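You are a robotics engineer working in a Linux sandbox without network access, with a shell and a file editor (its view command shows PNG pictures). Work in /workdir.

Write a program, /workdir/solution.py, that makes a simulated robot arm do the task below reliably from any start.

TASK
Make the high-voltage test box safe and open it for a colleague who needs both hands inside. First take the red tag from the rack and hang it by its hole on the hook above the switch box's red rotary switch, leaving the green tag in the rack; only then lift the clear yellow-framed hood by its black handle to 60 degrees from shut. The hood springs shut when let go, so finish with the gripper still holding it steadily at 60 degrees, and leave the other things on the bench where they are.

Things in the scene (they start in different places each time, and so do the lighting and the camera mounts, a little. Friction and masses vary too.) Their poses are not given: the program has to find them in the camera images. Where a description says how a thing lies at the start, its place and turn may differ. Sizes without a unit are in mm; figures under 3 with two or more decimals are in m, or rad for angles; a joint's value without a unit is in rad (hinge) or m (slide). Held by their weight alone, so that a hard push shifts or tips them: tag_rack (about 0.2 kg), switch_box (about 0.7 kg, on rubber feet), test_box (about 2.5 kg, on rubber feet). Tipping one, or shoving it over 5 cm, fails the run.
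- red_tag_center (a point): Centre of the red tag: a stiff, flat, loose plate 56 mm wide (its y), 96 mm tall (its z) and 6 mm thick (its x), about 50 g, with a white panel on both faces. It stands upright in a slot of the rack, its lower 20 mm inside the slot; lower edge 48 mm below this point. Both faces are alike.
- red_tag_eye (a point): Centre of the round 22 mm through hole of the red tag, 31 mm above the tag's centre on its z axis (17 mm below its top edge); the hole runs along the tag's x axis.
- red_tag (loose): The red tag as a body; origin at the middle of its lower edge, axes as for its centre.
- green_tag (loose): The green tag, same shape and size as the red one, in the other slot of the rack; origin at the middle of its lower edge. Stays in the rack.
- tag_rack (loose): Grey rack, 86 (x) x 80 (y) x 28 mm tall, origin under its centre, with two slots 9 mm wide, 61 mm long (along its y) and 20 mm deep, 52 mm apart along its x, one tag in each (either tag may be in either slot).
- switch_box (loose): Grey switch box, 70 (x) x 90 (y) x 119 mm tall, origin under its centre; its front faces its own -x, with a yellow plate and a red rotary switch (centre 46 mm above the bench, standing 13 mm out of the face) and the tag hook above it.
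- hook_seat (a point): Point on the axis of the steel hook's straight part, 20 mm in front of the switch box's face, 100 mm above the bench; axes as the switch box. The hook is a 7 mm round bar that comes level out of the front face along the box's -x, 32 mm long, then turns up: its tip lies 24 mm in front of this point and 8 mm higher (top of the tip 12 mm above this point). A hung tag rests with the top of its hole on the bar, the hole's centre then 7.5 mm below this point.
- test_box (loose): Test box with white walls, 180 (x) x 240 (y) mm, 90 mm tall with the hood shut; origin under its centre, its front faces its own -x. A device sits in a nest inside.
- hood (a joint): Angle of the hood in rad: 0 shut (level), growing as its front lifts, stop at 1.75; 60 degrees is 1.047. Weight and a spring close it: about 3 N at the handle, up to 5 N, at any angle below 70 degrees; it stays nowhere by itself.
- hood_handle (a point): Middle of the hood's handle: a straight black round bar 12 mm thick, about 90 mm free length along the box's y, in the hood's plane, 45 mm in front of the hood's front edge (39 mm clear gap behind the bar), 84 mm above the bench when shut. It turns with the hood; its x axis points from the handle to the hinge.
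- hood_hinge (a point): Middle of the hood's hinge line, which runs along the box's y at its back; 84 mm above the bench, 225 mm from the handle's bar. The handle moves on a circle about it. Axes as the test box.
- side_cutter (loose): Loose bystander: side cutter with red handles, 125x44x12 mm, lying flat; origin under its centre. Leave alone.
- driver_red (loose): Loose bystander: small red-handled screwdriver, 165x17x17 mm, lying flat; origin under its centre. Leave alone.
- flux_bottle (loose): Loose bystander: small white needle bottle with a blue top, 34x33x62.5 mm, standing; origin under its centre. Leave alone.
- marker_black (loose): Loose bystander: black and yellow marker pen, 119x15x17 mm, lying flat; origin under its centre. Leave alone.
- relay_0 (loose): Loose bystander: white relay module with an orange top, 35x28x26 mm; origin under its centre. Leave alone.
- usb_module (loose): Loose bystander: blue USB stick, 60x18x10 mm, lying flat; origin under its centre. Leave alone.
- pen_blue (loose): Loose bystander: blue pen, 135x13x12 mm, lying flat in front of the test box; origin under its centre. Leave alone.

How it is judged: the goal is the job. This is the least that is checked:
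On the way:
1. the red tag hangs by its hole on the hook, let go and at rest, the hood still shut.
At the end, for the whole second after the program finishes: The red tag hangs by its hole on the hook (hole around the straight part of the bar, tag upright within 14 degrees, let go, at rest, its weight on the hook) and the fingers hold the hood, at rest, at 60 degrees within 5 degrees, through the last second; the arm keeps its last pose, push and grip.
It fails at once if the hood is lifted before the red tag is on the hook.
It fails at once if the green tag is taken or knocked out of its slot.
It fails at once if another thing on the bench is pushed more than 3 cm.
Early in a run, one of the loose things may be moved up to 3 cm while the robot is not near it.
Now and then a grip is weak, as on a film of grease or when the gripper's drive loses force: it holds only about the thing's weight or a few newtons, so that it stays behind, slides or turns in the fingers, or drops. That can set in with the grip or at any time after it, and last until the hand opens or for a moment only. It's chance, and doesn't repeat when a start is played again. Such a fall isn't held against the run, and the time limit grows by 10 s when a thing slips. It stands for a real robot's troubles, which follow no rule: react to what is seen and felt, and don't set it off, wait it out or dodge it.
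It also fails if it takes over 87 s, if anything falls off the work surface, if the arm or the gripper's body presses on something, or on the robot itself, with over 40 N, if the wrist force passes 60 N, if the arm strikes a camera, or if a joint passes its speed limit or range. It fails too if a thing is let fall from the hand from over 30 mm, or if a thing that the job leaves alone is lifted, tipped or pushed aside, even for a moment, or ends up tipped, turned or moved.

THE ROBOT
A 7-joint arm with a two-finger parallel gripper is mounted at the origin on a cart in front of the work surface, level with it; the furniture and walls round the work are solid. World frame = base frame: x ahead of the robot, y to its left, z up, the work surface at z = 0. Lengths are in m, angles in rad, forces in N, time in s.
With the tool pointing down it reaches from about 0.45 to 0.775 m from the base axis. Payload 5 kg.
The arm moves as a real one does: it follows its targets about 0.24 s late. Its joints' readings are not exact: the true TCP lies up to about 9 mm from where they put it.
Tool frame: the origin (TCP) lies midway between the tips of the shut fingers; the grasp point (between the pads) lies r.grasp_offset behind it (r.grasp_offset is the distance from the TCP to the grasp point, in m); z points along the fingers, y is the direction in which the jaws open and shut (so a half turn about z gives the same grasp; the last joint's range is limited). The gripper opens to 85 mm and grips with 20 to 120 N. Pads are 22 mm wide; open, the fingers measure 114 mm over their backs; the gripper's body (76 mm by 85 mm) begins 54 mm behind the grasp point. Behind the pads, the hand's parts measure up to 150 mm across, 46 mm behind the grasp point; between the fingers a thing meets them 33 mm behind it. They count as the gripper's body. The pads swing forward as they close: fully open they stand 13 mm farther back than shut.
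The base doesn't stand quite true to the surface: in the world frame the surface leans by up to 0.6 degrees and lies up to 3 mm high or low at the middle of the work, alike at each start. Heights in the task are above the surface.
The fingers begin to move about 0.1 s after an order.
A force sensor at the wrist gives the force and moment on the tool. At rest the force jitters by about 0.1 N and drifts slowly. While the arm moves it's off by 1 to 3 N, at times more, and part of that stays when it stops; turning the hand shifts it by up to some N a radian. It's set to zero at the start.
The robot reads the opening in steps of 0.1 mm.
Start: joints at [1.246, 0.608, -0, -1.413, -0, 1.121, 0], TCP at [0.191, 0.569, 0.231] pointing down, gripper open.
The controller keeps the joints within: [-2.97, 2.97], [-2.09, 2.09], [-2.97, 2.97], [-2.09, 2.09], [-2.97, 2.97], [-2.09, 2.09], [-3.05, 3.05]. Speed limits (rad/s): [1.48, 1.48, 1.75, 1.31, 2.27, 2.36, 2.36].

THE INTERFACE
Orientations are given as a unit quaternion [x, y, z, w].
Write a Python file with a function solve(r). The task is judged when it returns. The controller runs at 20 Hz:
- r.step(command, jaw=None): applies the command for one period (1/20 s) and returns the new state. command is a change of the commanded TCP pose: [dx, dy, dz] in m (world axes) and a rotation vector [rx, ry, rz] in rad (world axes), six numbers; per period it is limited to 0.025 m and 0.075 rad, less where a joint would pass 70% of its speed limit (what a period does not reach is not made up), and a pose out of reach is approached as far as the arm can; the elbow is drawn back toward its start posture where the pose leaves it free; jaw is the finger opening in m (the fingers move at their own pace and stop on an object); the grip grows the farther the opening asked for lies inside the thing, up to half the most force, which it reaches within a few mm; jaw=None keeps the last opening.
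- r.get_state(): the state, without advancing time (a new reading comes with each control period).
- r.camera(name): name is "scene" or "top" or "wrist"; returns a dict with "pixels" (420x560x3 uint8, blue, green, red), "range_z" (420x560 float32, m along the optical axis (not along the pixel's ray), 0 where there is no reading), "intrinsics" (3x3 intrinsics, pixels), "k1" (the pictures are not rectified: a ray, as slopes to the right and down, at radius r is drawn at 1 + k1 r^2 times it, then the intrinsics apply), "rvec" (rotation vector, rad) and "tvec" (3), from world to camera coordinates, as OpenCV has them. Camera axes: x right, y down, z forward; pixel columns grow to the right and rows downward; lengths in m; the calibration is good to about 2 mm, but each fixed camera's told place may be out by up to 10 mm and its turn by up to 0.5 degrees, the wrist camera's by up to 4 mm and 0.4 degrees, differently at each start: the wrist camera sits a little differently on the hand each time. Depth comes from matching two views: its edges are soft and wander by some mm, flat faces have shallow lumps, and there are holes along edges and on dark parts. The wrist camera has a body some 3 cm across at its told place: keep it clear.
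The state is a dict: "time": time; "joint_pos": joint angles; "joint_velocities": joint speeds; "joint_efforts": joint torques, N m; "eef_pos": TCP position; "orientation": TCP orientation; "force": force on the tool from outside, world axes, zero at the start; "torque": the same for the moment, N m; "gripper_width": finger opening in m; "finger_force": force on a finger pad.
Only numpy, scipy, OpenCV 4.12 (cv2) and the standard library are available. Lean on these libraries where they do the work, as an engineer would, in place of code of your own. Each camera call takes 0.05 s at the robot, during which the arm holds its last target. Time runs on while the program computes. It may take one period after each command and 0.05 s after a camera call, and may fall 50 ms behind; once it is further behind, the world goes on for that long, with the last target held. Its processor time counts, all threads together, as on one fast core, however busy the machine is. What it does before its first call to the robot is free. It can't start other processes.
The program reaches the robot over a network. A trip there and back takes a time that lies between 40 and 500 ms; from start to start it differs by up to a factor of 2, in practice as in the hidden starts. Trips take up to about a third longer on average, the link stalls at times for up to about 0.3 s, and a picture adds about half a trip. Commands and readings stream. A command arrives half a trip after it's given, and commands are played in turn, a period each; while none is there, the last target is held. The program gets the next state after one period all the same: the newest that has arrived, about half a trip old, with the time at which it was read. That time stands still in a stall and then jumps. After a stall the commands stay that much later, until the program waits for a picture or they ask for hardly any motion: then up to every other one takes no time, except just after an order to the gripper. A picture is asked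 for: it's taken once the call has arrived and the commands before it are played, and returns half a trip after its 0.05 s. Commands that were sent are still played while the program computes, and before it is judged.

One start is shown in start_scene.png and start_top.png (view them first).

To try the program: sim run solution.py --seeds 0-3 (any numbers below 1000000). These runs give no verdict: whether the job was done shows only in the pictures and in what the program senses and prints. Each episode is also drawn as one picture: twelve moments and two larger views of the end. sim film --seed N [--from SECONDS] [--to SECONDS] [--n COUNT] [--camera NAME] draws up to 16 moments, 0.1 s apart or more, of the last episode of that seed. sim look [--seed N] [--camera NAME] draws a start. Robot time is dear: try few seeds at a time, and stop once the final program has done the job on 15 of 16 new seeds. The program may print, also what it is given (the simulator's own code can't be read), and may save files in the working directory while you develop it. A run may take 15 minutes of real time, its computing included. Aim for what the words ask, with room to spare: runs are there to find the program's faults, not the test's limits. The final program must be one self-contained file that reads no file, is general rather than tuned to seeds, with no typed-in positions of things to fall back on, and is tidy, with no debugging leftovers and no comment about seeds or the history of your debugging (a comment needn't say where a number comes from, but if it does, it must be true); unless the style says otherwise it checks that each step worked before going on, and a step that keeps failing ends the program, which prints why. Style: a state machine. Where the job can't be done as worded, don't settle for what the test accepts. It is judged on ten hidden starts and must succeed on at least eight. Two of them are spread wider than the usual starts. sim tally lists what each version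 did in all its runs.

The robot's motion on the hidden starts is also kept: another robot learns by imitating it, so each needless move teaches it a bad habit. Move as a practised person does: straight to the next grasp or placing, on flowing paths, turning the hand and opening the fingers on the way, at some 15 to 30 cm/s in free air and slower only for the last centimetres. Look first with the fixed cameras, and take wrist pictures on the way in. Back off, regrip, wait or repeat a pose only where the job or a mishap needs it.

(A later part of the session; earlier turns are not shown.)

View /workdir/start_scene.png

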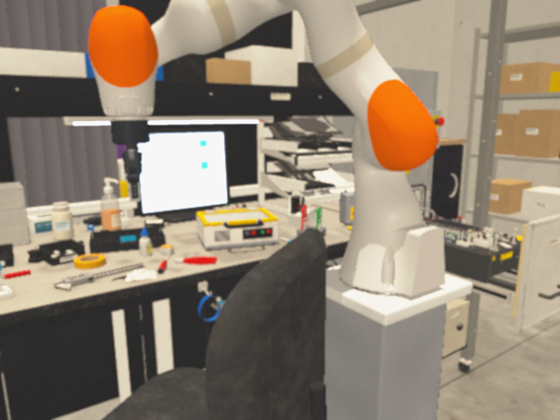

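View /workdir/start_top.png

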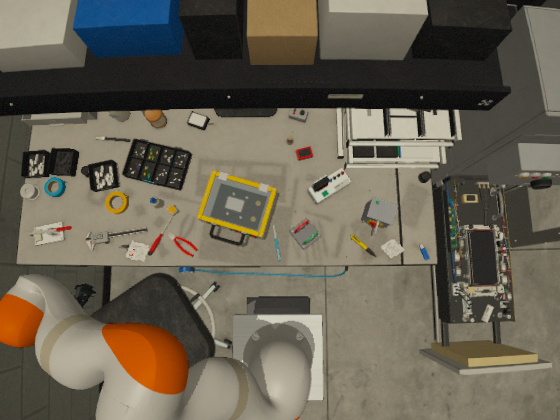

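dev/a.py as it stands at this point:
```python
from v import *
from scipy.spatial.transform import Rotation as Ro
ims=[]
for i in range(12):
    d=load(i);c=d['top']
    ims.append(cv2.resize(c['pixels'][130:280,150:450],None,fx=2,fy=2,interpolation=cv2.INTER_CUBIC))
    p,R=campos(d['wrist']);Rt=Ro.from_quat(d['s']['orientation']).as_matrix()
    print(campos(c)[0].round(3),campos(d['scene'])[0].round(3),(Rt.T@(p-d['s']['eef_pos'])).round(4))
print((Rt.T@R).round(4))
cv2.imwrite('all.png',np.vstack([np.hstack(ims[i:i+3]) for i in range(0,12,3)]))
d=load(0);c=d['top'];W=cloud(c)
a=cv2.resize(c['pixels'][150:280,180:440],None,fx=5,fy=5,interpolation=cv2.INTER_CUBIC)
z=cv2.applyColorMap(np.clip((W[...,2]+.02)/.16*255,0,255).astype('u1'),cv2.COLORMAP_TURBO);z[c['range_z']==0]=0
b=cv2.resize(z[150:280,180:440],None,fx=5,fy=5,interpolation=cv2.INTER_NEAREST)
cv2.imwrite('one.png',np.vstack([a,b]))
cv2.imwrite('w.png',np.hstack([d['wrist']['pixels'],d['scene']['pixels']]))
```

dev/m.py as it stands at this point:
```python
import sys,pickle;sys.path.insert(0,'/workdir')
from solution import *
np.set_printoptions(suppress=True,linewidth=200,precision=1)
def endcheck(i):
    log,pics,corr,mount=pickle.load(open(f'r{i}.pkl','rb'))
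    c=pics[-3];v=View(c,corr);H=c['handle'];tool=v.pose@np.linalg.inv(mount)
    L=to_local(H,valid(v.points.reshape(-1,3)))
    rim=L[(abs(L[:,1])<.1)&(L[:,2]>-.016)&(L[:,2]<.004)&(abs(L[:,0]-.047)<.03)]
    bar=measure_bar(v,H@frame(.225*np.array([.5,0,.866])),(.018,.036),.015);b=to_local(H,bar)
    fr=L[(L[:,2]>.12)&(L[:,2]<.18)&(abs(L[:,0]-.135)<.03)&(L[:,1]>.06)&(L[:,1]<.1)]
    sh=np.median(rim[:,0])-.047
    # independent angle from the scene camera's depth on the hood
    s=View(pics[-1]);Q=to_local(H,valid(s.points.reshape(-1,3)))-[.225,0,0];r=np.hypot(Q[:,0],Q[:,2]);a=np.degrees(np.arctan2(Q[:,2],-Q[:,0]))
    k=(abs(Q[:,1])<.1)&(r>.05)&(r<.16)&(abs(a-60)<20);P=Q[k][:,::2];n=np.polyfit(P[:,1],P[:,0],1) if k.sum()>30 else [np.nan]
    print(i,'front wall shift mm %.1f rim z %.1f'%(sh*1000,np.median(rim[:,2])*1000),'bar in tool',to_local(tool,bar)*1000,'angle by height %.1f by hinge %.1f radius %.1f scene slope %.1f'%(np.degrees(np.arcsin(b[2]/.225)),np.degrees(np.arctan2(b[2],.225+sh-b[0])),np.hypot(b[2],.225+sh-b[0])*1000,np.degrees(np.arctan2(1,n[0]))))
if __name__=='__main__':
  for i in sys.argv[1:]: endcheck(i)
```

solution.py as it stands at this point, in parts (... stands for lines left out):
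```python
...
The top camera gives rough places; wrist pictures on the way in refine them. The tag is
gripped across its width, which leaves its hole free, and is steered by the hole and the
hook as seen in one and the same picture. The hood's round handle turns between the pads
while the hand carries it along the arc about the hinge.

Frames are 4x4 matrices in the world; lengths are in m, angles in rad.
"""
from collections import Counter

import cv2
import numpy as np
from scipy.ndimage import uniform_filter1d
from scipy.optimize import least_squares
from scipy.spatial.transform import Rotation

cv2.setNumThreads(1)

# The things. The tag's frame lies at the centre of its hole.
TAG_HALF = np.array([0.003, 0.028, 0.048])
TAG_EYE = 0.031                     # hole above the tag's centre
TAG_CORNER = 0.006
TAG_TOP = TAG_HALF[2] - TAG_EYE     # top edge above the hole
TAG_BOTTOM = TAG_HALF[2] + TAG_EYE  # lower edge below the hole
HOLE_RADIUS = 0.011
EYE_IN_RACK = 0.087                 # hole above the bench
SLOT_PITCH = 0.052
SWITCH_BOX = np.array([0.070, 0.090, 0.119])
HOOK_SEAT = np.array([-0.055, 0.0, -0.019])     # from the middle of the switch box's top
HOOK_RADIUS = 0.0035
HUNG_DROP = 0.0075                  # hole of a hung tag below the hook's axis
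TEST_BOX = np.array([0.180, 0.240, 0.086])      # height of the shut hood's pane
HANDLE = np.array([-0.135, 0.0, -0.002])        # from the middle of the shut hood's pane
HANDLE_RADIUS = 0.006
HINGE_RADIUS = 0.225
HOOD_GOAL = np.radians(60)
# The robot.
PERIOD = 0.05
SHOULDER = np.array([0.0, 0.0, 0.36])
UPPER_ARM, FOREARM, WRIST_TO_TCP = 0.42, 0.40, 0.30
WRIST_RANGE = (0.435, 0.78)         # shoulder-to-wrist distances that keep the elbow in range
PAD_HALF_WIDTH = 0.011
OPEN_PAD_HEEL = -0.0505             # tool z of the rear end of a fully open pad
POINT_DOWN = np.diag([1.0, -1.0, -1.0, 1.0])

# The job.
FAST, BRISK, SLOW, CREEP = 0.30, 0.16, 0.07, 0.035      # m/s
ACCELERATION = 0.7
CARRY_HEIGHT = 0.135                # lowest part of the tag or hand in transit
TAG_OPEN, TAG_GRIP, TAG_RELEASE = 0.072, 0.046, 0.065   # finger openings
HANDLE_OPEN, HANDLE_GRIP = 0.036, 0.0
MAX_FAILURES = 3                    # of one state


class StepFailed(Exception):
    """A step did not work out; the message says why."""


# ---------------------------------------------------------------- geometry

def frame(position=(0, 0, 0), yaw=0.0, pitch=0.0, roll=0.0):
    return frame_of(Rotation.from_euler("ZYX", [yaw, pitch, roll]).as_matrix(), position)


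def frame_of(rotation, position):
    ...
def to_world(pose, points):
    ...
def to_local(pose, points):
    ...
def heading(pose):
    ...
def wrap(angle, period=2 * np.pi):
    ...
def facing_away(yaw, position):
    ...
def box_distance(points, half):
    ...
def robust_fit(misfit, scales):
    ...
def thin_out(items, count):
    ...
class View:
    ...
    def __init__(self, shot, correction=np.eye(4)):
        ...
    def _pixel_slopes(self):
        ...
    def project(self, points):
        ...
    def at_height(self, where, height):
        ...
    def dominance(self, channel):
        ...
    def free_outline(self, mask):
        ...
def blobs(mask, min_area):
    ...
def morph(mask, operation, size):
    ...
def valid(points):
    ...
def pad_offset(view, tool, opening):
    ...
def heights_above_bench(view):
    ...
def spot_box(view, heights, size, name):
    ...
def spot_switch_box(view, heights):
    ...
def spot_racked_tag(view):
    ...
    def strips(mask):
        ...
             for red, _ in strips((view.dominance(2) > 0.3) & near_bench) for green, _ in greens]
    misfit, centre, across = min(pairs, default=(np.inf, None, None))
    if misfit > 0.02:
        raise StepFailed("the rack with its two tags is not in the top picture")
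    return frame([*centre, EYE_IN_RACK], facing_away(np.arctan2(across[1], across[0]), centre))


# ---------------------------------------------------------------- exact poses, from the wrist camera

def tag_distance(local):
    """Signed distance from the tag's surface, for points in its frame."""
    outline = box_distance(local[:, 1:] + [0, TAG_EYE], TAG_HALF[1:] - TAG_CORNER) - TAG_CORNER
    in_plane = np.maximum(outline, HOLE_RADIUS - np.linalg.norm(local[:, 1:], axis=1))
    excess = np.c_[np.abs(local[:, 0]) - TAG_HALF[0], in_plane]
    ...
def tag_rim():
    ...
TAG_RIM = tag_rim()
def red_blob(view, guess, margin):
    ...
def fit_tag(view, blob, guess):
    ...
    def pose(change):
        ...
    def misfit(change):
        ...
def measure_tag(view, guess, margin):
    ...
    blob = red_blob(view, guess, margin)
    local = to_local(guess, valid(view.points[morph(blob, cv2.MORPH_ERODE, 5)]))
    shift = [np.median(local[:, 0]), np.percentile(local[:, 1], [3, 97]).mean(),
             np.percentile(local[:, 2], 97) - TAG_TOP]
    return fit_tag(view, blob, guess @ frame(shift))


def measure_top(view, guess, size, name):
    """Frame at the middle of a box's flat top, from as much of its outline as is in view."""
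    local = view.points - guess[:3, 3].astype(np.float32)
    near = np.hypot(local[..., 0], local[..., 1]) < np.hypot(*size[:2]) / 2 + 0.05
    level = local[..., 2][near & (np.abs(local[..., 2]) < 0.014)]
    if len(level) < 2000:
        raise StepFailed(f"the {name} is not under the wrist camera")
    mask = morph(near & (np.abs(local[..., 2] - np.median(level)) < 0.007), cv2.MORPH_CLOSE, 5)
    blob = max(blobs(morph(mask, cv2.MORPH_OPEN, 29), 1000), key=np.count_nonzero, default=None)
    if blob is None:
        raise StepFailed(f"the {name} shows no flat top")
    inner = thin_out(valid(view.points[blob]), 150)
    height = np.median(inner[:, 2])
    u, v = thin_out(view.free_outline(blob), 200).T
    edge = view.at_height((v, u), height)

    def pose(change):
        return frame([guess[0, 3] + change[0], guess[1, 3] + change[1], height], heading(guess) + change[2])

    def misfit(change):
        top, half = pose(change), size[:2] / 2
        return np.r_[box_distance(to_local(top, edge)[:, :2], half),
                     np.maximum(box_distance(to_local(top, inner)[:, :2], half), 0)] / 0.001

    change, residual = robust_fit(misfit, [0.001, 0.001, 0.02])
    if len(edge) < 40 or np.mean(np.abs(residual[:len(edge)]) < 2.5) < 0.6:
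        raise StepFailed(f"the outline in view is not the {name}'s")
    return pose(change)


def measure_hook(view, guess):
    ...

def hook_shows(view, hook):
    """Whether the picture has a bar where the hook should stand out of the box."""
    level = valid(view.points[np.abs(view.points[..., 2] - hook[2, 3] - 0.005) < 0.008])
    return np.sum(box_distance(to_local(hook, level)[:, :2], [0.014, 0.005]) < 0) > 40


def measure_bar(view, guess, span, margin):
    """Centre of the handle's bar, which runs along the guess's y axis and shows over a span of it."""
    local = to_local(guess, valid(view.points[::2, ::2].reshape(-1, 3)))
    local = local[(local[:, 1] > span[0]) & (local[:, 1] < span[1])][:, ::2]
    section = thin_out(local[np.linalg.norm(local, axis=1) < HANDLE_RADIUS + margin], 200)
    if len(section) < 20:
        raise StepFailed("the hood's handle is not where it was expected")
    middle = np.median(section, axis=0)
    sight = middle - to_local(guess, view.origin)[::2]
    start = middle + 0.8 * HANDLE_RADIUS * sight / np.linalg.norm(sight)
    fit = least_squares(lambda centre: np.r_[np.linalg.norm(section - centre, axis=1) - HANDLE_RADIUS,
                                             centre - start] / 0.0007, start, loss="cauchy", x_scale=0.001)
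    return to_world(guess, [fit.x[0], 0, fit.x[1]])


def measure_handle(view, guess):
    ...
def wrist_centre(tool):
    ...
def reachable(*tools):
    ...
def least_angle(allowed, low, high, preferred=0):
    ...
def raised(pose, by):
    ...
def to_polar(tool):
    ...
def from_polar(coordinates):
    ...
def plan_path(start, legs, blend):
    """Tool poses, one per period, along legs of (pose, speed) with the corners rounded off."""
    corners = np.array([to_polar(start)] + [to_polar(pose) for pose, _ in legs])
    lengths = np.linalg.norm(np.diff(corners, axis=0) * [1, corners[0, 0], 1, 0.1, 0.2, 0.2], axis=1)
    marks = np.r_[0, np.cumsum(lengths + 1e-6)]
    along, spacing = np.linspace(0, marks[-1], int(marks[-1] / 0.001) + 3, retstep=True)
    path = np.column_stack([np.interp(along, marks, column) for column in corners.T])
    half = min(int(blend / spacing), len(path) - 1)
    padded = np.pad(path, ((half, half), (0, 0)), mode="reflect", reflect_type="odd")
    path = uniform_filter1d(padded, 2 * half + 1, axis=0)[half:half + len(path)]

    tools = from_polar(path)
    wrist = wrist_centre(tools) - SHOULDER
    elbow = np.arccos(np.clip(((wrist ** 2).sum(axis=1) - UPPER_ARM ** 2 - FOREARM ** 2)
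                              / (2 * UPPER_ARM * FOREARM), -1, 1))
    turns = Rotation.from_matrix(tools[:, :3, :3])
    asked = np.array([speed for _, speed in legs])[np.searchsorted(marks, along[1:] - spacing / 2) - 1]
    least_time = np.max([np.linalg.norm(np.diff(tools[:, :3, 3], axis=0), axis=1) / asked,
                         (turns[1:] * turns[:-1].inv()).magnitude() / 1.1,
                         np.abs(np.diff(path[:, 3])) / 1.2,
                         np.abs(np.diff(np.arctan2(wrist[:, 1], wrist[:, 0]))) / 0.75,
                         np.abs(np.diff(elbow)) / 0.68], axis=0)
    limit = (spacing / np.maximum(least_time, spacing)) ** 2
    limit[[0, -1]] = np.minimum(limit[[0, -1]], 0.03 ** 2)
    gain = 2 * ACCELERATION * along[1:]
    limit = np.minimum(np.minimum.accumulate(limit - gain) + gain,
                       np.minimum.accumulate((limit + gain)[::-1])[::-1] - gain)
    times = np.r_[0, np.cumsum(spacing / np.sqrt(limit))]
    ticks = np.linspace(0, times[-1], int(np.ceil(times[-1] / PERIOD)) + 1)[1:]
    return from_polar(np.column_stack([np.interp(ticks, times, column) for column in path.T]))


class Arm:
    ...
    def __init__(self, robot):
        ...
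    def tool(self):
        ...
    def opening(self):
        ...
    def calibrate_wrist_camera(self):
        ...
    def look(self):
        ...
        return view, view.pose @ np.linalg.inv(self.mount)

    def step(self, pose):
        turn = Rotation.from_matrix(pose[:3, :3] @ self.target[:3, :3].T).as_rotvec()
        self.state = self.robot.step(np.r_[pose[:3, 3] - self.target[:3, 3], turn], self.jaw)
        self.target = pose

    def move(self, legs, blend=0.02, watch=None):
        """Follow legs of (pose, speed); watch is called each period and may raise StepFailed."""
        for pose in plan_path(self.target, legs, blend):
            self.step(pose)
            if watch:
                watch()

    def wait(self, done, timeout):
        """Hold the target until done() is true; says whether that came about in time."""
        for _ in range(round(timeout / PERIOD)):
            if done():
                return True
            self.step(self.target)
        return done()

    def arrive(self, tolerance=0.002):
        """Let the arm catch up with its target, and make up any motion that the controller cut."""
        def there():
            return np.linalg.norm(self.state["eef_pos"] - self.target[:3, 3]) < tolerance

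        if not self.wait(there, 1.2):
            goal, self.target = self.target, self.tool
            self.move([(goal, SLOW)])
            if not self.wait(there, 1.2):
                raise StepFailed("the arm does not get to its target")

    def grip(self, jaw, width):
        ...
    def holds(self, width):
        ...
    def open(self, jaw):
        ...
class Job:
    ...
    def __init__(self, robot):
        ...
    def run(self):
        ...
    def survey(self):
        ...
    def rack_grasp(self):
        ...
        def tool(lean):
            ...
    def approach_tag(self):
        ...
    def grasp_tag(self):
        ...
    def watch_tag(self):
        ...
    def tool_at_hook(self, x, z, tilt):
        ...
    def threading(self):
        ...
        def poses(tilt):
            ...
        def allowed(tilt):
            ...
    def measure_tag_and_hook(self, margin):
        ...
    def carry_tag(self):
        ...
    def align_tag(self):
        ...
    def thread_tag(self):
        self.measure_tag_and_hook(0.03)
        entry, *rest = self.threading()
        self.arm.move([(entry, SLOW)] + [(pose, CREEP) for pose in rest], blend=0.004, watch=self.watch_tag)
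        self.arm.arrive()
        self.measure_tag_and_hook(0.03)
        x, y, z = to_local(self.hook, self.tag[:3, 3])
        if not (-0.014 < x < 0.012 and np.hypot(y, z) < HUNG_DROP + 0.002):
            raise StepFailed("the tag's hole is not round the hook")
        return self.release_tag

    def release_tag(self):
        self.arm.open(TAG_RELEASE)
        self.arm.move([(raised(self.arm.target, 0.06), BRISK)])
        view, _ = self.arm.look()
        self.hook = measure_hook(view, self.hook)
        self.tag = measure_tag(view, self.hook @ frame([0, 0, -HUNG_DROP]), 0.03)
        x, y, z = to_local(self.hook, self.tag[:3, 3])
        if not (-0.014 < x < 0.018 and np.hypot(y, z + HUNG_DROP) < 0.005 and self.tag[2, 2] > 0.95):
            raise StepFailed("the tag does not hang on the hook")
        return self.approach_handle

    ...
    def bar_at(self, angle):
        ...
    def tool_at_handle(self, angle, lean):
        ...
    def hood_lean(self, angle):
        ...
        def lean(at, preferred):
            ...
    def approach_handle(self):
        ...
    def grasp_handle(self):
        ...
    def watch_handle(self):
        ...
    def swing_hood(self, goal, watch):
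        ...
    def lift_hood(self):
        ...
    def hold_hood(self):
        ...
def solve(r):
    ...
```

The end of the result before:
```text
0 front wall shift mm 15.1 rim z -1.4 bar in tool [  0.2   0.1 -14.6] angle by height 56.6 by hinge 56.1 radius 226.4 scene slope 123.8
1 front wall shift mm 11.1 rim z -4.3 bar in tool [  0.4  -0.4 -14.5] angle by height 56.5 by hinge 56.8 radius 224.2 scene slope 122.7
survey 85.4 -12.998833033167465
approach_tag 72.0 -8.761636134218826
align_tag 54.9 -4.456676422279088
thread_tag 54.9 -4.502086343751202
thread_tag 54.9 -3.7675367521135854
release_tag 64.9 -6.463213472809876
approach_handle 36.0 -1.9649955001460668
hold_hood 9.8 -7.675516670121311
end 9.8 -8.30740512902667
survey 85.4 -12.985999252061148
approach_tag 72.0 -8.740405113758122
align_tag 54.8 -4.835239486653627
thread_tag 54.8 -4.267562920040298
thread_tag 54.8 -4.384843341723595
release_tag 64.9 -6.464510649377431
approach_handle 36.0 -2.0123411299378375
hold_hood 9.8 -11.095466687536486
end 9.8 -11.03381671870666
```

```bash
cd /workdir/dev; python3 - <<'E'
s=open('p1.py').read()
s=s.replace("from scipy.spatial.transform","from scipy.spatial import KDTree\nfrom scipy.spatial.transform")
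s=s.replace("from collections import Counter\n","from collections import Counter\nfrom itertools import product\n")
a=s.index("POINT_DOWN =");b=s.index("# ---------------------------------------------------------------- geometry")
s=s[:a]+'''PAD_TIP_AT_TAG = -0.0044            # tool z of a pad's tip when the fingers hold the tag
POINT_DOWN = np.diag([1.0, -1.0, -1.0, 1.0])
HAND_SPHERES = np.array(            # x, y, z and radius, in the tool frame
    [(0, side * y, z, radius) for side in (-1, 1)
     for y, z, radius in ((0.039, -0.016, 0.011), (0.041, -0.036, 0.012), (0.052, -0.072, 0.021))]
    + [(0, 0, -0.115, 0.048), (0, 0, -0.165, 0.05), (0, 0, -0.225, 0.062), (0, 0, -0.30, 0.10),
       (0.076, -0.02, -0.143, 0.028)])

# The job.
FAST, BRISK, SLOW, CREEP = 0.30, 0.18, 0.08, 0.04   # m/s
ACCELERATION = 0.7
CARRY_HEIGHT = 0.14                 # lowest part of the tag or hand in transit
LOOK_HEIGHT = 0.075                 # wrist pictures are taken this far above a grasp
TAG_WIDTH, BAR_WIDTH = 2 * TAG_HALF[1], 2 * HANDLE_RADIUS
TAG_OPEN, TAG_TOUCH, TAG_GRIP, TAG_RELEASE = 0.074, 0.054, 0.046, 0.064     # finger openings
HANDLE_OPEN, HANDLE_GRIP = 0.036, 0.0
FIRM_GRIP = 15.0                    # N on a pad
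BLOCKED_FORCE = 30.0                # N of change at the wrist
MAX_FAILURES = 4                    # of one state


class StepFailed(Exception):
    """A step did not work out; the message says why."""


class TagLost(StepFailed):
    """The tag is no longer between the fingers."""


'''+s[b:]
s=s.replace('''# ---------------------------------------------------------------- exact poses''','''def spot_fallen_tag(view, last_seen):
    """Place of the tag-sized red patch nearest to where the tag was last seen."""
    places = []
    for blob in blobs(morph(view.dominance(2) > 0.3, cv2.MORPH_CLOSE, 5), 30):
        points = valid(view.points[blob])
        if len(points) > 10 and -0.02 < np.median(points[:, 2]) < 0.14:
            centre, sides, _ = cv2.minAreaRect(points[:, :2].astype(np.float32))
            if 0.05 < max(sides) < 0.12 and min(sides) > 0.02:
                places.append(np.r_[centre, np.median(points[:, 2])])
    if not places:
        raise StepFailed("the red tag is not in the top picture")
    return frame(min(places, key=lambda place: np.linalg.norm(place - last_seen[:3, 3])))


# ---------------------------------------------------------------- exact poses''')
s=s.replace('''def measure_top(''','''def measure_fallen_tag(view, last_seen):
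    """Pose of a tag in any attitude, from the nearest red patch that has its shape."""
    patches = [(valid(view.points[morph(blob, cv2.MORPH_ERODE, 3)]), blob)
               for blob in blobs(view.dominance(2) > 0.36, 800)]
    patches = [(points, blob) for points, blob in patches if len(points) > 200]
    for points, blob in sorted(patches, key=lambda p: np.linalg.norm(p[0].mean(axis=0) - last_seen[:3, 3])):
        mean = np.median(points, axis=0)
        axes = np.linalg.svd(points - mean, full_matrices=False)[2]
        flat = (points - mean) @ axes[:2].T
        centre, sides, angle = cv2.minAreaRect(flat.astype(np.float32))
        if not (0.075 < max(sides) < 0.11 and 0.04 < min(sides) < 0.07):
            continue
        angle = np.radians(angle + (90 if sides[0] < sides[1] else 0))
        length = np.array([np.cos(angle), np.sin(angle)])
        if (flat.mean(axis=0) - centre) @ length < 0:   # the white panel leaves the holed end the redder one
            length = -length
        up = length @ axes[:2]
        away = axes[2] * np.sign(axes[2] @ (mean - view.origin))
        eye = mean + np.array(centre) @ axes[:2] + up * (max(sides) / 2 - TAG_TOP) + away * TAG_HALF[0]
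        try:
            return fit_tag(view, blob, frame_of(np.c_[away, np.cross(up, away), up], eye))
        except StepFailed:
            continue
    raise StepFailed("no red tag lies under the wrist camera")


def measure_top(''')
s+='''

class Clutter:
    """What stands round a fallen tag: seen by the wrist camera close by, by the top camera beyond."""

    def __init__(self, view, tool, tag, overview):
        seen = valid(view.points[::3, ::3].reshape(-1, 3))
        off = np.linalg.norm(seen[:, :2] - tag[:2, 3], axis=1)
        low = seen[(off < 0.12) & (np.abs(seen[:, 2]) < 0.015), 2]
        if len(low) < 100:
            raise StepFailed("the bench does not show round the tag")
        self.bench = np.median(low)
        others = (off < 0.16) & (to_local(tool, seen)[:, 2] > 0.04) & (tag_distance(to_local(tag, seen)) > 0.008)
        tops = np.vstack([seen[others & (seen[:, 2] > self.bench + 0.008)],
                          overview[np.linalg.norm(overview[:, :2] - tag[:2, 3], axis=1) > 0.10]])
        tops = tops[np.unique(np.round(tops / 0.006), axis=0, return_index=True)[1]]
        columns = [tops[tops[:, 2] > drop] - [0, 0, drop] for drop in np.r_[0:0.12:0.015, 0.12:0.7:0.05]]
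        self.tree = KDTree(np.vstack(columns), balanced_tree=False, compact_nodes=False)

    def clearance(self, centres, radii):
        return np.min(self.tree.query(centres, distance_upper_bound=np.max(radii) + 0.03)[0] - radii)

    def admits(self, tool, margin=0.0):
        """Whether the arm can bring the hand straight down to a pose."""
        centres, radii = to_world(tool, HAND_SPHERES[:, :3]), HAND_SPHERES[:, 3]
        return (-tool[2, 2] > np.cos(np.radians(44)) and abs(to_polar(tool)[3]) < np.radians(110)
                and reachable(tool, raised(tool, CARRY_HEIGHT))
                and np.all((centres[:, 2] - radii)[radii > 0.02] > self.bench + 0.005)
                and self.clearance(centres, radii) > margin)
'''
open('p1.py','w').write(s)

s=open('p2.py').read()
s=s.replace('''                         np.abs(np.diff(elbow)) / 0.68], axis=0)
''','''                         np.abs(np.diff(elbow)) / 0.68,
                         np.sqrt(np.r_[0, bends] / ACCELERATION)], axis=0)
''').replace('''    turns = Rotation.from_matrix(tools[:, :3, :3])
''','''    turns = Rotation.from_matrix(tools[:, :3, :3])
    bends = np.linalg.norm(np.diff(tools[:, :3, 3], 2, axis=0), axis=1)
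''')
a=s.index("    def move(");b=s.index("    def wait(")
s=s[:a]+'''    def move(self, legs, blend=0.02, watch=None):
        """Follow legs of (pose, speed); watch is called each period and may raise StepFailed."""
        for pose in plan_path(self.target, legs, blend):
            self.step(pose)
            if watch:
                watch()

    def descend(self, goal, lined_up, watch=None):
        """Come down on a pose, in line with it from a given height on, or higher if far out of line."""
        offset = self.target[:3, 3] - goal[:3, 3]
        height = max(lined_up, min(offset[2], lined_up + 0.6 * np.linalg.norm(offset[:2])))
        self.move([(raised(goal, height), BRISK), (raised(goal, 0.012), BRISK), (goal, SLOW)], 0.012, watch)

    def rise(self):
        """Go straight up to transit height, if below it."""
        if self.target[2, 3] < CARRY_HEIGHT:
            self.move([(raised(self.target, CARRY_HEIGHT - self.target[2, 3]), BRISK)])

'''+s[b:]
a=s.index("    def arrive(")
s=s[:a]+'''    def arrive(self, tolerance):
        """Let the arm catch up with its target, and make up any motion that the controller cut."""
        def there():
            return np.linalg.norm(self.state["eef_pos"] - self.target[:3, 3]) < tolerance

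        if not self.wait(there, 1.5):
            goal, self.target = self.target, self.tool
            self.move([(goal, SLOW)])
            if not self.wait(there, 1.5):
                raise StepFailed("the arm does not get to its target")

    def holds(self, width):
        return abs(self.opening - width) < 0.004

    def close(self, jaw, width):
        """Close the fingers and check that they press on something of the given width."""
        self.jaw = jaw
        self.wait(lambda: self.opening < width + 0.001 and self.state["finger_force"] > 0.3, 1.2)
        if not self.holds(width):
            raise StepFailed(f"the fingers stopped at {self.opening * 1000:.0f} mm, not {width * 1000:.0f} mm")

    def open(self, jaw):
        self.jaw = jaw
        if not self.wait(lambda: self.opening > jaw - 0.003, 2.0):
            raise StepFailed("the fingers do not open")


# ---------------------------------------------------------------- grasps for a fallen tag

def edge_grasp(tag, along, lean, depth):
    """Tool pose whose pads pinch the tag's edges at a place along it, leaning about the jaws' axis.

    With no lean the hand comes from the tag's top end. The pads' leading corner stops
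    2 mm short of the far face, plus depth.
    """
    tool = frame(pitch=lean) @ POINT_DOWN
    corners = to_world(tool, [[x, 0, PAD_TIP_AT_TAG] for x in (-PAD_HALF_WIDTH, PAD_HALF_WIDTH)])
    corner = corners[np.argmax(corners[:, 0])]
    return tag @ frame([TAG_HALF[0] - 0.002 + depth, 0, along] - corner) @ tool


def hanging_grasp(tag, clutter, margin=0.0):
    """A grasp from near enough the tag's top end to hang it in one go, or None."""
    faces = (tag, tag @ frame(yaw=np.pi))
    for lean, face, along in product((0, -15, -30, -42, -48, -53, -58), faces, (-0.004, 0.008, -0.018)):
        room = to_world(face, [TAG_HALF[0], 0, along])[2] - clutter.bench
        grasp = edge_grasp(face, along, np.radians(lean), np.clip(room - 0.003, 0, 0.008))
        if clutter.admits(grasp, margin):
            return grasp
    return None


def shifting_grasps(tag, clutter):
    """Grasp and set-down poses that lay the tag flat where a hanging grasp has room."""
    if tag[2, 0] > 0:
        tag = tag @ frame(yaw=np.pi)
    grasps = [edge_grasp(tag, along, np.radians(lean), 0) @ frame(yaw=half_turn) for lean, along, half_turn
              in product((-90, -70, -110, -55, -125), (-TAG_EYE, -0.005, -0.06), (0, np.pi))]
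    grasps = [grasp for grasp in grasps if clutter.admits(grasp)][:3]
    steps = np.arange(-0.16, 0.17, 0.04)
    outline = np.vstack([TAG_RIM[::4], [[0, y, -TAG_EYE] for y in (-0.04, 0, 0.04)]])
    for dx, dy in sorted(product(steps, steps), key=lambda step: np.hypot(*step)) if grasps else ():
        place = [tag[0, 3] + dx, tag[1, 3] + dy, clutter.bench + TAG_HALF[0]]
        for turn in np.radians((0, 45, -45, 80, -80)):
            flat = frame(place, np.arctan2(place[1], place[0]) + turn, np.pi / 2)
            rim = to_world(flat, outline)
            if not (clutter.on_bench(rim) and clutter.clearance(rim, 0.02) > 0
                    and clutter.admits(edge_grasp(flat, -0.004, np.radians(-50), 0), 0.012)):
                continue
            for grasp in grasps:
                set_down = raised(flat @ np.linalg.inv(tag) @ grasp, 0.003)
                if clutter.admits(set_down, 0.005):
                    return grasp, set_down
    raise StepFailed("there is no room to take hold of the fallen tag")


# ---------------------------------------------------------------- the state machine

class Job:
    """Each state is a method that does one step, checks it and returns the next state.

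    A state that fails hands over to its entry in `fallback`; a lost tag always leads to `find_tag`.
    """

    def __init__(self, robot):
        self.arm = Arm(robot)
        self.tag = self.hook = self.handle = None   # frames in the world
        self.racked_tag = None                      # where the tag stood in the rack
        self.tag_in_hand = None                     # the tag's frame in tool coordinates
        self.overview = self.clutter = None
        self.tag_hung = False
        self.hood_angle = 0.0                       # where the hand is along the handle's arc
        self.measured_angle = 0.0
        self.fallback = {
            self.survey: self.survey,
            self.approach_tag: self.resurvey,
            self.grasp_tag: self.find_tag,
            self.carry_tag: self.find_tag,
            self.align_tag: self.resurvey,
            self.thread_tag: self.back_off,
            self.back_off: self.back_off,
            self.release_tag: self.release_tag,
            self.check_tag: self.find_tag,
            self.approach_handle: self.resurvey,
            self.grasp_handle: self.let_go_of_hood,
            self.lift_hood: self.let_go_of_hood,
            self.hold_hood: self.let_go_of_hood,
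            self.resurvey: self.resurvey,
            self.find_tag: self.resurvey,
            self.grasp_fallen_tag: self.find_tag,
            self.shift_fallen_tag: self.find_tag,
        }

    def run(self):
        failures = Counter()
        state = self.survey
        while state:
            try:
                state = state()
            except StepFailed as reason:
                failures[state] += 1
                print(f"{self.arm.state['time']:.1f} s, {state.__name__} failed: {reason}")
                if failures[state] >= MAX_FAILURES or state not in self.fallback:
                    print(f"Giving up at {state.__name__}: {reason}")
                    return
                state = self.find_tag if isinstance(reason, TagLost) else self.fallback[state]
        print(f"Done: the red tag is on the hook, the hood held at {np.degrees(self.measured_angle):.1f} degrees.")

    def survey(self):
        view = View(self.arm.robot.camera("top"))
        heights = heights_above_bench(view)
        self.tag = self.racked_tag = spot_racked_tag(view)
        self.hook = spot_switch_box(view, heights) @ frame(HOOK_SEAT)
        self.handle = spot_box(view, heights, TEST_BOX, "test box") @ frame(HANDLE)
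        self.overview = Overview(view, heights)
        self.arm.calibrate_wrist_camera()
        return self.approach_tag

    # -- the tag

    def upright_grasp(self):
        """Tool pose that takes the standing tag by its two edges, leaning only as reach demands."""
        def tool(lean):
            grasp = frame(to_world(self.tag, [0, 0, -0.002]), heading(self.tag), lean)
            return grasp @ self.arm.grasp_to_tcp

        return tool(least_angle(lambda lean: reachable(tool(lean)), -20, 25))

    def approach_tag(self):
        above = raised(self.upright_grasp(), LOOK_HEIGHT)
        self.arm.jaw = TAG_OPEN
        self.arm.move([(raised(above, 0.04), FAST), (above, BRISK)], blend=0.06)
        view, _ = self.arm.look()
        self.tag = self.racked_tag = measure_tag(view, self.tag, 0.06)
        return self.grasp_tag

    def take_tag(self, grasp, tolerance):
        """The pads push forward as they close, so the grip starts light and tightens with the lift."""
        self.arm.descend(grasp, 0.045)
        self.arm.arrive(tolerance)
        self.arm.close(TAG_TOUCH, TAG_WIDTH)
        self.arm.jaw = TAG_GRIP
        self.tag_in_hand = np.linalg.inv(grasp) @ self.tag

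    def grasp_tag(self):
        self.take_tag(self.upright_grasp(), 0.008)
        on_hook = np.linalg.norm(self.tag[:3, 3] - self.hook[:3, 3]) < 0.035
        return self.back_off if on_hook else self.carry_tag

    def watch_tag(self):
        if self.arm.opening < TAG_WIDTH - 0.005:
            raise TagLost("the tag slipped out of the fingers")
        self.tag = self.arm.tool @ self.tag_in_hand

    def at_carry_height(self, tool):
        return raised(tool, CARRY_HEIGHT - to_world(tool @ self.tag_in_hand, TAG_RIM)[:, 2].min())

    def threading(self):
        """Tool poses that lead the hole over the hook's upturned tip and down along its bar.

        The tag is held upright unless the way it sits in the hand calls for its top to tilt to the box.
        """
        def poses(tilt):
            slack = HOLE_RADIUS * np.cos(tilt) - TAG_HALF[0] * abs(np.sin(tilt)) - HOOK_RADIUS
            ahead = 0.040 + TAG_BOTTOM * max(0, -np.sin(tilt))
            way = [(-ahead, 0.007 + 0.011 * max(0, np.sin(tilt))), (-0.025, 0.007), (-0.012, 0.0015),
                   (-0.003 - 0.006 * max(0, np.sin(tilt)), -max(0, slack - 0.003))]
            return [self.hook @ frame([x, 0, z], pitch=tilt) @ np.linalg.inv(self.tag_in_hand) for x, z in way]

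        def allowed(tilt):
            entry, *_, seat = poses(tilt)
            lean_over_box = -seat[:3, 2] @ self.hook[:3, 0]
            return reachable(entry, seat) and -0.42 < lean_over_box < 0.22

        return poses(least_angle(allowed, -15, 58))

    def measure_tag_and_hook(self):
        view, tool = self.arm.look()
        self.watch_tag()
        self.tag = measure_tag(view, tool @ self.tag_in_hand, 0.04)
        self.tag_in_hand = np.linalg.inv(tool) @ self.tag
        self.hook = measure_hook(view, self.hook)
        return view

    def carry_tag(self):
        lifted, above = self.at_carry_height(self.arm.target), self.at_carry_height(self.threading()[0])
        legs = [(lifted, FAST), (above, FAST)]
        if lifted[2, 3] > self.arm.target[2, 3] + 0.02:
            legs.insert(0, (raised(self.arm.target, 0.02), SLOW))
        self.arm.move(legs, blend=0.04, watch=self.watch_tag)
        return self.align_tag

    def align_tag(self):
        if not hook_shows(self.measure_tag_and_hook(), self.hook):
            raise StepFailed("no hook shows in front of the switch box")
        entry = self.threading()[0]
        self.arm.descend(entry, self.at_carry_height(entry)[2, 3] - entry[2, 3] - 0.018, self.watch_tag)
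        return self.thread_tag

    def thread_tag(self):
        self.measure_tag_and_hook()
        entry, *onward = self.threading()
        self.arm.move([(entry, SLOW)] + [(pose, CREEP) for pose in onward], blend=0.004, watch=self.watch_tag)
        self.arm.arrive(0.005)
        self.measure_tag_and_hook()
        x, y, z = to_local(self.hook, self.tag[:3, 3])
        if not (-0.014 < x < 0.012 and np.hypot(y, z) < HUNG_DROP + 0.0025):
            raise StepFailed("the tag's hole is not round the hook")
        return self.release_tag

    def release_tag(self):
        self.arm.open(TAG_RELEASE)
        self.arm.move([(raised(self.arm.target, 0.07), BRISK)])
        return self.check_tag

    def check_tag(self):
        view, _ = self.arm.look()
        self.hook = measure_hook(view, self.hook)
        self.tag = measure_tag(view, self.hook @ frame([0, 0, -HUNG_DROP]), 0.03)
        x, y, z = to_local(self.hook, self.tag[:3, 3])
        if not (-0.013 < x < 0.018 and np.hypot(y, z + HUNG_DROP) < 0.005 and self.tag[2, 2] > 0.97):
            raise StepFailed("the tag does not hang on the hook")
        self.tag_hung = True
        return self.approach_handle

    # -- the hood

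    def bar_at(self, angle):
        """Frame at the handle, with the test box's axes, for a hood angle."""
        return self.handle @ frame(HINGE_RADIUS * np.array([1 - np.cos(angle), 0, np.sin(angle)]))

    def tool_at_handle(self, angle, lean, rolled=0.0):
        """Tool pose with the bar between the pads; a positive lean brings the wrist over the box."""
        grasp = self.bar_at(angle) @ frame(pitch=lean) @ frame([0, 0, rolled - 0.005], np.pi / 2)
        return grasp @ self.arm.grasp_to_tcp

    def hood_arc(self, angles):
        """Tool poses for hood angles.

        The hand leans back as the hood rises, which puts one finger under the bar. The bar
        turns against the hand and so rolls along that finger's pad, toward its tip.
        """
        def lean_at(angle, preferred):
            return least_angle(lambda lean: reachable(self.tool_at_handle(angle, lean)), -25, 25, preferred)

        first = lean_at(0, 0)
        leans = np.interp(angles, [0, HOOD_GOAL], [first, lean_at(HOOD_GOAL, -15)])
        return [self.tool_at_handle(angle, lean, HANDLE_RADIUS * (angle + first - lean))
                for angle, lean in zip(angles, leans)]

    def approach_handle(self):
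        above = raised(self.hood_arc([0])[0], LOOK_HEIGHT + 0.005)
        self.arm.jaw = HANDLE_OPEN
        self.arm.move([(raised(above, 0.03), FAST), (above, BRISK)], blend=0.04)
        view, _ = self.arm.look()
        self.handle = measure_handle(view, self.handle)
        return self.grasp_handle

    def grasp_handle(self):
        self.hood_angle = 0.0
        self.arm.descend(self.hood_arc([0])[0], 0.042)
        self.arm.arrive(0.008)
        self.arm.close(HANDLE_GRIP, BAR_WIDTH)
        return self.lift_hood

    def has_handle(self):
        return self.arm.opening > BAR_WIDTH / 2

    def swing_hood(self, goal):
        """Carry the handle along its arc, as long as it stays in the fingers and moves freely."""
        force = self.arm.state["force"]

        def watch():
            self.hood_angle = angles[np.argmin(np.linalg.norm(places - self.arm.target[:3, 3], axis=1))]
            if not self.has_handle():
                raise StepFailed("the handle slipped out of the fingers")
            if np.linalg.norm(self.arm.state["force"] - force) > BLOCKED_FORCE:
                raise StepFailed("the hood is blocked")

        angles = np.linspace(self.hood_angle, goal, 41)[1:]
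        poses = self.hood_arc(angles)
        places = np.array(poses)[:, :3, 3]
        self.arm.move([(pose, BRISK if 0.08 < angle < HOOD_GOAL - 0.04 else SLOW)
                       for angle, pose in zip(angles, poses)], blend=0.008, watch=watch)

    def lift_hood(self):
        self.swing_hood(HOOD_GOAL)
        return self.hold_hood

    def hold_hood(self):
        """Check the hood's angle by the height of its bar, trim it if need be, and check the grip."""
        arm = self.arm
        for _ in range(3):
            arm.arrive(0.003)
            view, _ = arm.look()
            bar = measure_bar(view, self.bar_at(self.hood_angle), (0.018, 0.036), 0.015)
            self.measured_angle = np.arcsin(min(1, (bar[2] - self.handle[2, 3]) / HINGE_RADIUS))
            error = HOOD_GOAL - self.measured_angle
            if not (arm.holds(BAR_WIDTH) and arm.state["finger_force"] > FIRM_GRIP):
                raise StepFailed("the grip on the handle is not firm")
            if abs(error) < np.radians(2):
                return None
            self.swing_hood(self.hood_angle + np.clip(error, -0.12, 0.12))
        raise StepFailed("the hood does not settle at its angle")

    # -- mishaps

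    def resurvey(self):
        """Swing the arm out of the top camera's way and look again for what is needed next."""
        arm = self.arm
        arm.rise()
        azimuth = np.radians(-35 if self.tag_hung else 35)
        aside = from_polar(np.array([[0.5, azimuth, 0.25, 0, 0, 0]]))[0]
        arm.move([(raised(arm.target, 0.03), BRISK), (aside, FAST)], blend=0.03)
        arm.arrive(0.03)
        view = View(arm.robot.camera("top"))
        heights = heights_above_bench(view)
        if self.tag_hung:
            self.handle = spot_box(view, heights, TEST_BOX, "test box") @ frame(HANDLE)
            return self.approach_handle
        self.hook = spot_switch_box(view, heights) @ frame(HOOK_SEAT)
        if arm.jaw == TAG_GRIP and arm.holds(TAG_WIDTH):
            return self.carry_tag
        try:
            self.tag = spot_racked_tag(view)
            return self.approach_tag
        except StepFailed:
            self.tag = spot_fallen_tag(view, self.tag)
            return self.find_tag

    def back_off(self):
        """Draw the tag back along the hook, to thread it afresh."""
        here = self.arm.target[:3, 3]
        entry, *onward = self.threading()
        behind = [pose for pose in onward if (pose[:3, 3] - here) @ self.hook[:3, 0] < -0.003]
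        self.arm.move([(pose, CREEP) for pose in behind[::-1] + [entry]], blend=0.004, watch=self.watch_tag)
        return self.thread_tag

    def look_down_on(self, place):
        """A wrist picture from high enough to show a fallen tag and what stands round it."""
        azimuth = np.arctan2(place[1], place[0])
        turn = np.clip(to_polar(self.arm.target)[3], -0.6, 0.6)
        radius = np.clip(np.hypot(*place[:2]) - 0.02, 0.42, 0.72)
        self.arm.move([(from_polar(np.array([[radius, azimuth, 0.19, turn, 0, 0]]))[0], BRISK)])
        self.arm.arrive(0.01)
        return self.arm.look()

    def find_tag(self):
        """See whether a tag that is not in the hand is on the hook, in the rack or lying about."""
        self.arm.open(TAG_OPEN)
        self.arm.rise()
        view, tool = self.look_down_on(self.tag[:3, 3])
        for place in (self.racked_tag, self.hook):
            try:
                tag = measure_tag(view, place, 0.03)
            except StepFailed:
                continue
            if tag[2, 2] > 0.9 and np.linalg.norm(tag[:3, 3] - place[:3, 3]) < 0.04:
                self.tag = tag
                if place is self.racked_tag:
                    return self.grasp_tag
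                self.hook = measure_hook(view, self.hook)
                return self.approach_handle if self.seated() else self.grasp_tag
        self.tag = measure_fallen_tag(view, self.tag)
        self.clutter = Clutter(view, tool, self.tag, self.overview)
        return self.grasp_fallen_tag if hanging_grasp(self.tag, self.clutter) is not None else self.shift_fallen_tag

    def take_fallen_tag(self, grasp):
        """Pick the tag up, correcting the grasp by a close picture, since its edge is so low."""
        arm = self.arm
        over = raised(grasp, CARRY_HEIGHT + 0.02 - grasp[2, 3])
        arm.move([(over, BRISK), (raised(grasp, 0.05), BRISK)], blend=0.03)
        arm.arrive(0.005)
        view, _ = arm.look()
        seen = fit_tag(view, red_blob(view, self.tag, 0.015), self.tag)
        grasp = seen @ np.linalg.inv(self.tag) @ grasp
        self.tag = seen
        self.take_tag(grasp, 0.002)

    def grasp_fallen_tag(self):
        grasp = hanging_grasp(self.tag, self.clutter)
        if self.tag[:3, 1] @ grasp[:3, 1] > 0:
            self.tag = self.tag @ frame(yaw=np.pi)      # both faces are alike: x is to point at the box
        self.take_fallen_tag(grasp)
        return self.carry_tag

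    def shift_fallen_tag(self):
        arm = self.arm
        grasp, set_down = shifting_grasps(self.tag, self.clutter)
        self.take_fallen_tag(grasp)
        arm.move([(self.at_carry_height(arm.target), BRISK), (self.at_carry_height(set_down), BRISK),
                  (raised(set_down, 0.02), BRISK), (set_down, CREEP)], blend=0.03, watch=self.watch_tag)
        arm.arrive(0.003)
        return self.find_tag

    def let_go_of_hood(self):
        """Lower the hood if it is still in the fingers, and open them for a new grasp."""
        if self.has_handle() and self.hood_angle > 0:
            try:
                self.swing_hood(0.0)
                self.arm.arrive(0.005)
            except StepFailed as reason:
                print(f"While lowering the hood: {reason}")
        self.arm.open(HANDLE_OPEN)
        self.arm.rise()
        return self.approach_handle


def solve(r):
    Job(r).run()
'''
s=s.replace('''        x, y, z = to_local(self.hook, self.tag[:3, 3])
        if not (-0.013 < x < 0.018 and np.hypot(y, z + HUNG_DROP) < 0.005 and self.tag[2, 2] > 0.97):
            raise StepFailed("the tag does not hang on the hook")
        self.tag_hung = True
        return self.approach_handle
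''','''        self.tag_hung = hangs(self.tag, self.hook)
        if not self.tag_hung:
            raise StepFailed("the tag does not hang on the hook")
        return self.approach_handle
''').replace("""                return self.approach_handle if self.seated() else self.grasp_tag""","""                self.tag_hung = hangs(self.tag, self.hook)
                return self.approach_handle if self.tag_hung else self.grasp_tag""")
open('p2.py','w').write(s)

s=open('p1.py').read()
s=s.replace('''def measure_bar(''','''def hangs(tag, hook):
    """Whether the tag is upright, with the top of its hole on the hook's straight part."""
    x, y, z = to_local(hook, tag[:3, 3])
    return -0.013 < x < 0.018 and np.hypot(y, z + HUNG_DROP) < 0.005 and tag[2, 2] > np.cos(np.radians(14))


def measure_bar(''')
s=s.replace('''class Clutter:''','''class Overview:
    """The bench as the top camera saw it at the start: what stands on it, and where its front edge is."""

    def __init__(self, view, heights):
        self.edge = np.percentile(view.points[np.abs(heights) < 0.01][:, 0], 3)
        self.things = view.points[(heights > 0.012) & (view.points[..., 0] > self.edge)][::2]


class Clutter:''').replace("overview[np.linalg.norm(overview[:, :2] - tag[:2, 3], axis=1) > 0.10]])","overview.things[np.linalg.norm(overview.things[:, :2] - tag[:2, 3], axis=1) > 0.10]])").replace('''        self.bench = np.median(low)
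''','''        self.bench, self.edge = np.median(low), overview.edge
''').replace('''    def clearance(''','''    def on_bench(self, points):
        return points[:, 0].min() > self.edge + 0.02

    def clearance(''')
open('p1.py','w').write(s)
E
cat p1.py p2.py > ../solution.py; cd ..; sim run dev/run.py --seeds 2-5 | grep -v drawn; cd dev; python3 m.py 2 3 4 5
```

```text
seed 2: ran (22.87 s, 0.12 s of it while the program computed)
  peaks (forces smoothed over 0.04 s; joint_speed as a share of its limit): {'wrist_N': 15.97, 'joint_speed': 0.33}
  printed:
      0.0 survey 
      4.5 approach_tag dF[3.9 3.4 2.2] w74.0 ff0 q4 -1.64 tag[ 505.9 -203.4   85.3    6.7    1.1   -0.4]
      5.9 grasp_tag dF[ 1.6  1.4 17.1] w55.4 ff29 q4 -1.69
      8.0 carry_tag dF[ 3.9  3.6 16.1] w54.8 ff63 q4 -1.69
      9.2 align_tag dF[1.5 1.3 1.5] w54.8 ff63 q4 -1.52 rel[-39.6  -0.1  47.2   0.   -0.   -0. ] hook[ 428.2 -457.7   98.6  -15.8]
     11.3 thread_tag dF[1.2 1.  1.3] w54.8 ff63 q4 -1.53 rel[-4.8 -1.3 -3.9  0.1 -0.6  0. ] hook[ 428.7 -457.5   97.4  -15.9]
     12.2 release_tag dF[0.6 0.6 1.7] w64.0 ff0 q4 -1.42 rel[-4.8 -1.3 -3.9  0.1 -0.6  0. ] hook[ 428.7 -457.5   97.4  -15.9]
     12.5 check_tag 
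     15.3 approach_handle dF[3.5 4.5 2.7] w36.0 ff0 q4 -1.87 handle[467.7 113.5  83.3   9.5]
     17.0 grasp_handle dF[3.6 1.6 1.8] w10.2 ff58 q4 -1.91
     18.7 lift_hood dF[11.2  5.2  8.9] w10.0 ff58 q4 -1.91
     19.7 hold_hood dF[4.5 3.4 4.7] w10.0 ff59 q4 -1.75
    Done: the red tag is on the hook, the hood held at 60.1 degrees.
    end w 0.009951 ff 59 [-10.5  -5.4   8.2] 60.0
    saved 4
seed 3: ran (22.82 s, 0.12 s of it while the program computed)
  peaks (forces smoothed over 0.04 s; joint_speed as a share of its limit): {'wrist_N': 50.03, 'joint_speed': 0.34}
  printed:
      0.0 survey 
      4.3 approach_tag dF[2.5 3.1 2.3] w74.0 ff0 q4 -1.74 tag[ 490.8 -164.8   84.9   14.8   -0.2    0.1]
      5.8 grasp_tag dF[ 0.6  3.5 22.9] w55.1 ff50 q4 -1.78
      7.6 carry_tag dF[ 3.7  4.2 19.7] w54.8 ff63 q4 -1.78
      8.9 align_tag dF[1.6 0.9 1.5] w54.8 ff63 q4 -1.85 rel[-39.3  -0.   46.6   0.1   0.   -0. ] hook[ 396.8 -349.1   97.4  -34.2]
     10.8 thread_tag dF[0.7 0.7 1.1] w54.8 ff63 q4 -1.87 rel[-5.5 -0.2 -4.   0.3  1.1  0.8] hook[ 398.2 -349.    97.5  -35.4]
     11.7 release_tag dF[0.8 0.3 0.8] w64.0 ff0 q4 -1.75 rel[-5.5 -0.2 -4.   0.3  1.1  0.8] hook[ 398.2 -349.    97.5  -35.4]
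     12.0 check_tag 
     14.5 approach_handle dF[2.8 3.3 3.3] w36.0 ff0 q4 -1.81 handle[502.9 142.2  83.2 -20.3]
     16.2 grasp_handle dF[14.2 15.  56.1] w11.3 ff54 q4 -1.83
     18.0 lift_hood dF[ 4.5  5.5 11.4] w10.2 ff60 q4 -1.78
     19.7 hold_hood dF[ 7.5  2.1 11.5] w10.1 ff59 q4 -1.61
    Done: the red tag is on the hook, the hood held at 59.3 degrees.
    end w 0.010058 ff 59 [-8.6 -4.6  1.8] 64.0
    saved 3
seed 4: ran (30.47 s, 0.16 s of it while the program computed)
  peaks (forces smoothed over 0.04 s; joint_speed as a share of its limit): {'wrist_N': 18.5, 'joint_speed': 0.34}
  printed:
      0.0 survey 
      4.7 approach_tag dF[2.9 4.9 2.5] w74.0 ff0 q4 -1.76 tag[ 474.1 -221.3   85.5    1.8    0.9   -0.3]
      6.2 grasp_tag dF[1.2 2.1 1. ] w56.2 ff1 q4 -1.79
      7.0 carry_tag dF[ 2.6  1.9 13.8] w50.7 ff0 q4 -1.76
    7.0 s, carry_tag failed: the tag slipped out of the fingers
      8.4 find_tag dF[2.  1.4 3.6] w74.0 ff0 q4 -1.75 tag[ 473.7 -221.8   85.6    1.5    0.8   -0.1]
     10.1 grasp_tag dF[ 1.5  1.4 13.7] w55.0 ff53 q4 -1.77
     11.0 carry_tag dF[ 2.1  2.9 17.5] w46.1 ff0 q4 -1.76
    11.0 s, carry_tag failed: the tag slipped out of the fingers
     12.3 find_tag dF[1.6 2.7 0.9] w74.0 ff0 q4 -1.75 tag[ 473.2 -222.1   85.4    0.8    0.4   -0. ]
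     14.0 grasp_tag dF[ 2.8  1.4 19.6] w55.4 ff28 q4 -1.77
     15.9 carry_tag dF[ 3.   3.  17.2] w54.8 ff63 q4 -1.76
     17.3 align_tag dF[2.6 1.7 2.1] w54.8 ff63 q4 -1.49 rel[-39.6  -0.5  49.5   0.1   0.   -0. ] hook[ 458.1 -441.6   98.7  -14.8]
     19.2 thread_tag dF[1.  0.8 1. ] w54.8 ff63 q4 -1.51 rel[-5.5 -0.  -3.9 -0.  -0.3 -1.4] hook[ 459.5 -440.5   98.2  -15.7]
     20.1 release_tag dF[1.  0.6 0.6] w64.0 ff0 q4 -1.39 rel[-5.5 -0.  -3.9 -0.  -0.3 -1.4] hook[ 459.5 -440.5   98.2  -15.7]
     20.4 check_tag 
     23.3 approach_handle dF[4.2 4.5 3. ] w36.0 ff0 q4 -1.94 handle[435.5 120.8  83.6 -14.6]
     24.8 grasp_handle dF[4.7 1.2 2.5] w10.6 ff45 q4 -1.98
     26.5 lift_hood dF[11.9  3.3  8.6] w10.0 ff58 q4 -1.99
     27.3 hold_hood dF[4.5 0.7 6.3] w9.8 ff58 q4 -1.82
    Done: the red tag is on the hook, the hood held at 59.8 degrees.
    end w 0.009844 ff 58 [-5.6 -3.4 -3.7] 60.0
    saved 5
seed 5: ran (22.47 s, 0.12 s of it while the program computed)
  peaks (forces smoothed over 0.04 s; joint_speed as a share of its limit): {'wrist_N': 16.4, 'joint_speed': 0.31}
  printed:
      0.0 survey 
      4.9 approach_tag dF[4.7 2.7 3.3] w74.0 ff0 q4 -1.41 tag[ 566.3 -328.7   85.1   -3.8    0.3   -0.4]
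      6.3 grasp_tag dF[ 2.   1.3 19.9] w55.2 ff45 q4 -1.32
      8.2 carry_tag dF[ 3.4  4.  13.9] w54.8 ff63 q4 -1.39
      9.6 align_tag dF[1.  1.2 2. ] w54.8 ff63 q4 -1.42 rel[-39.8  -0.2  40.6   0.    0.   -0. ] hook[ 439.1 -506.    97.6  -24.8]
     11.3 thread_tag dF[1.2 0.8 1.3] w54.8 ff63 q4 -1.38 rel[-5.9 -0.5 -3.6  0.7 -0.4 -0.4] hook[ 440.4 -505.7   97.7  -24.6]
     12.1 release_tag dF[1.1 1.4 1.2] w64.0 ff0 q4 -1.25 rel[-5.9 -0.5 -3.6  0.7 -0.4 -0.4] hook[ 440.4 -505.7   97.7  -24.6]
     12.3 check_tag 
     15.7 approach_handle dF[6.3 5.2 3.2] w36.0 ff0 q4 -1.95 handle[413.8 172.6  82.6  -7.9]
     17.1 grasp_handle dF[3.8 0.8 3.3] w10.2 ff58 q4 -1.99
     18.9 lift_hood dF[12.9  5.1  9.2] w10.0 ff59 q4 -2.00
     19.5 hold_hood dF[7.2 1.  5.7] w10.0 ff59 q4 -1.82
    Done: the red tag is on the hook, the hood held at 60.3 degrees.
    end w 0.009951 ff 59 [-13.3  -4.4   9. ] 60.0
    saved 2
4 run
2 front wall shift mm 4.8 rim z -8.7 bar in tool [  0.4   0.1 -16.8] angle by height 60.4 by hinge 58.9 radius 228.5 scene slope 118.2
3 front wall shift mm 5.3 rim z -8.4 bar in tool [ 0.7  5.9 -7.2] angle by height 60.3 by hinge 63.7 radius 218.0 scene slope 115.9
4 front wall shift mm 5.7 rim z -7.3 bar in tool [  0.3   0.3 -16.3] angle by height 60.2 by hinge 58.7 radius 228.5 scene slope 117.2
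5 front wall shift mm 5.5 rim z -9.5 bar in tool [  0.5   0.3 -16. ] angle by height 59.9 by hinge 58.7 radius 227.7 scene slope 121.6
```

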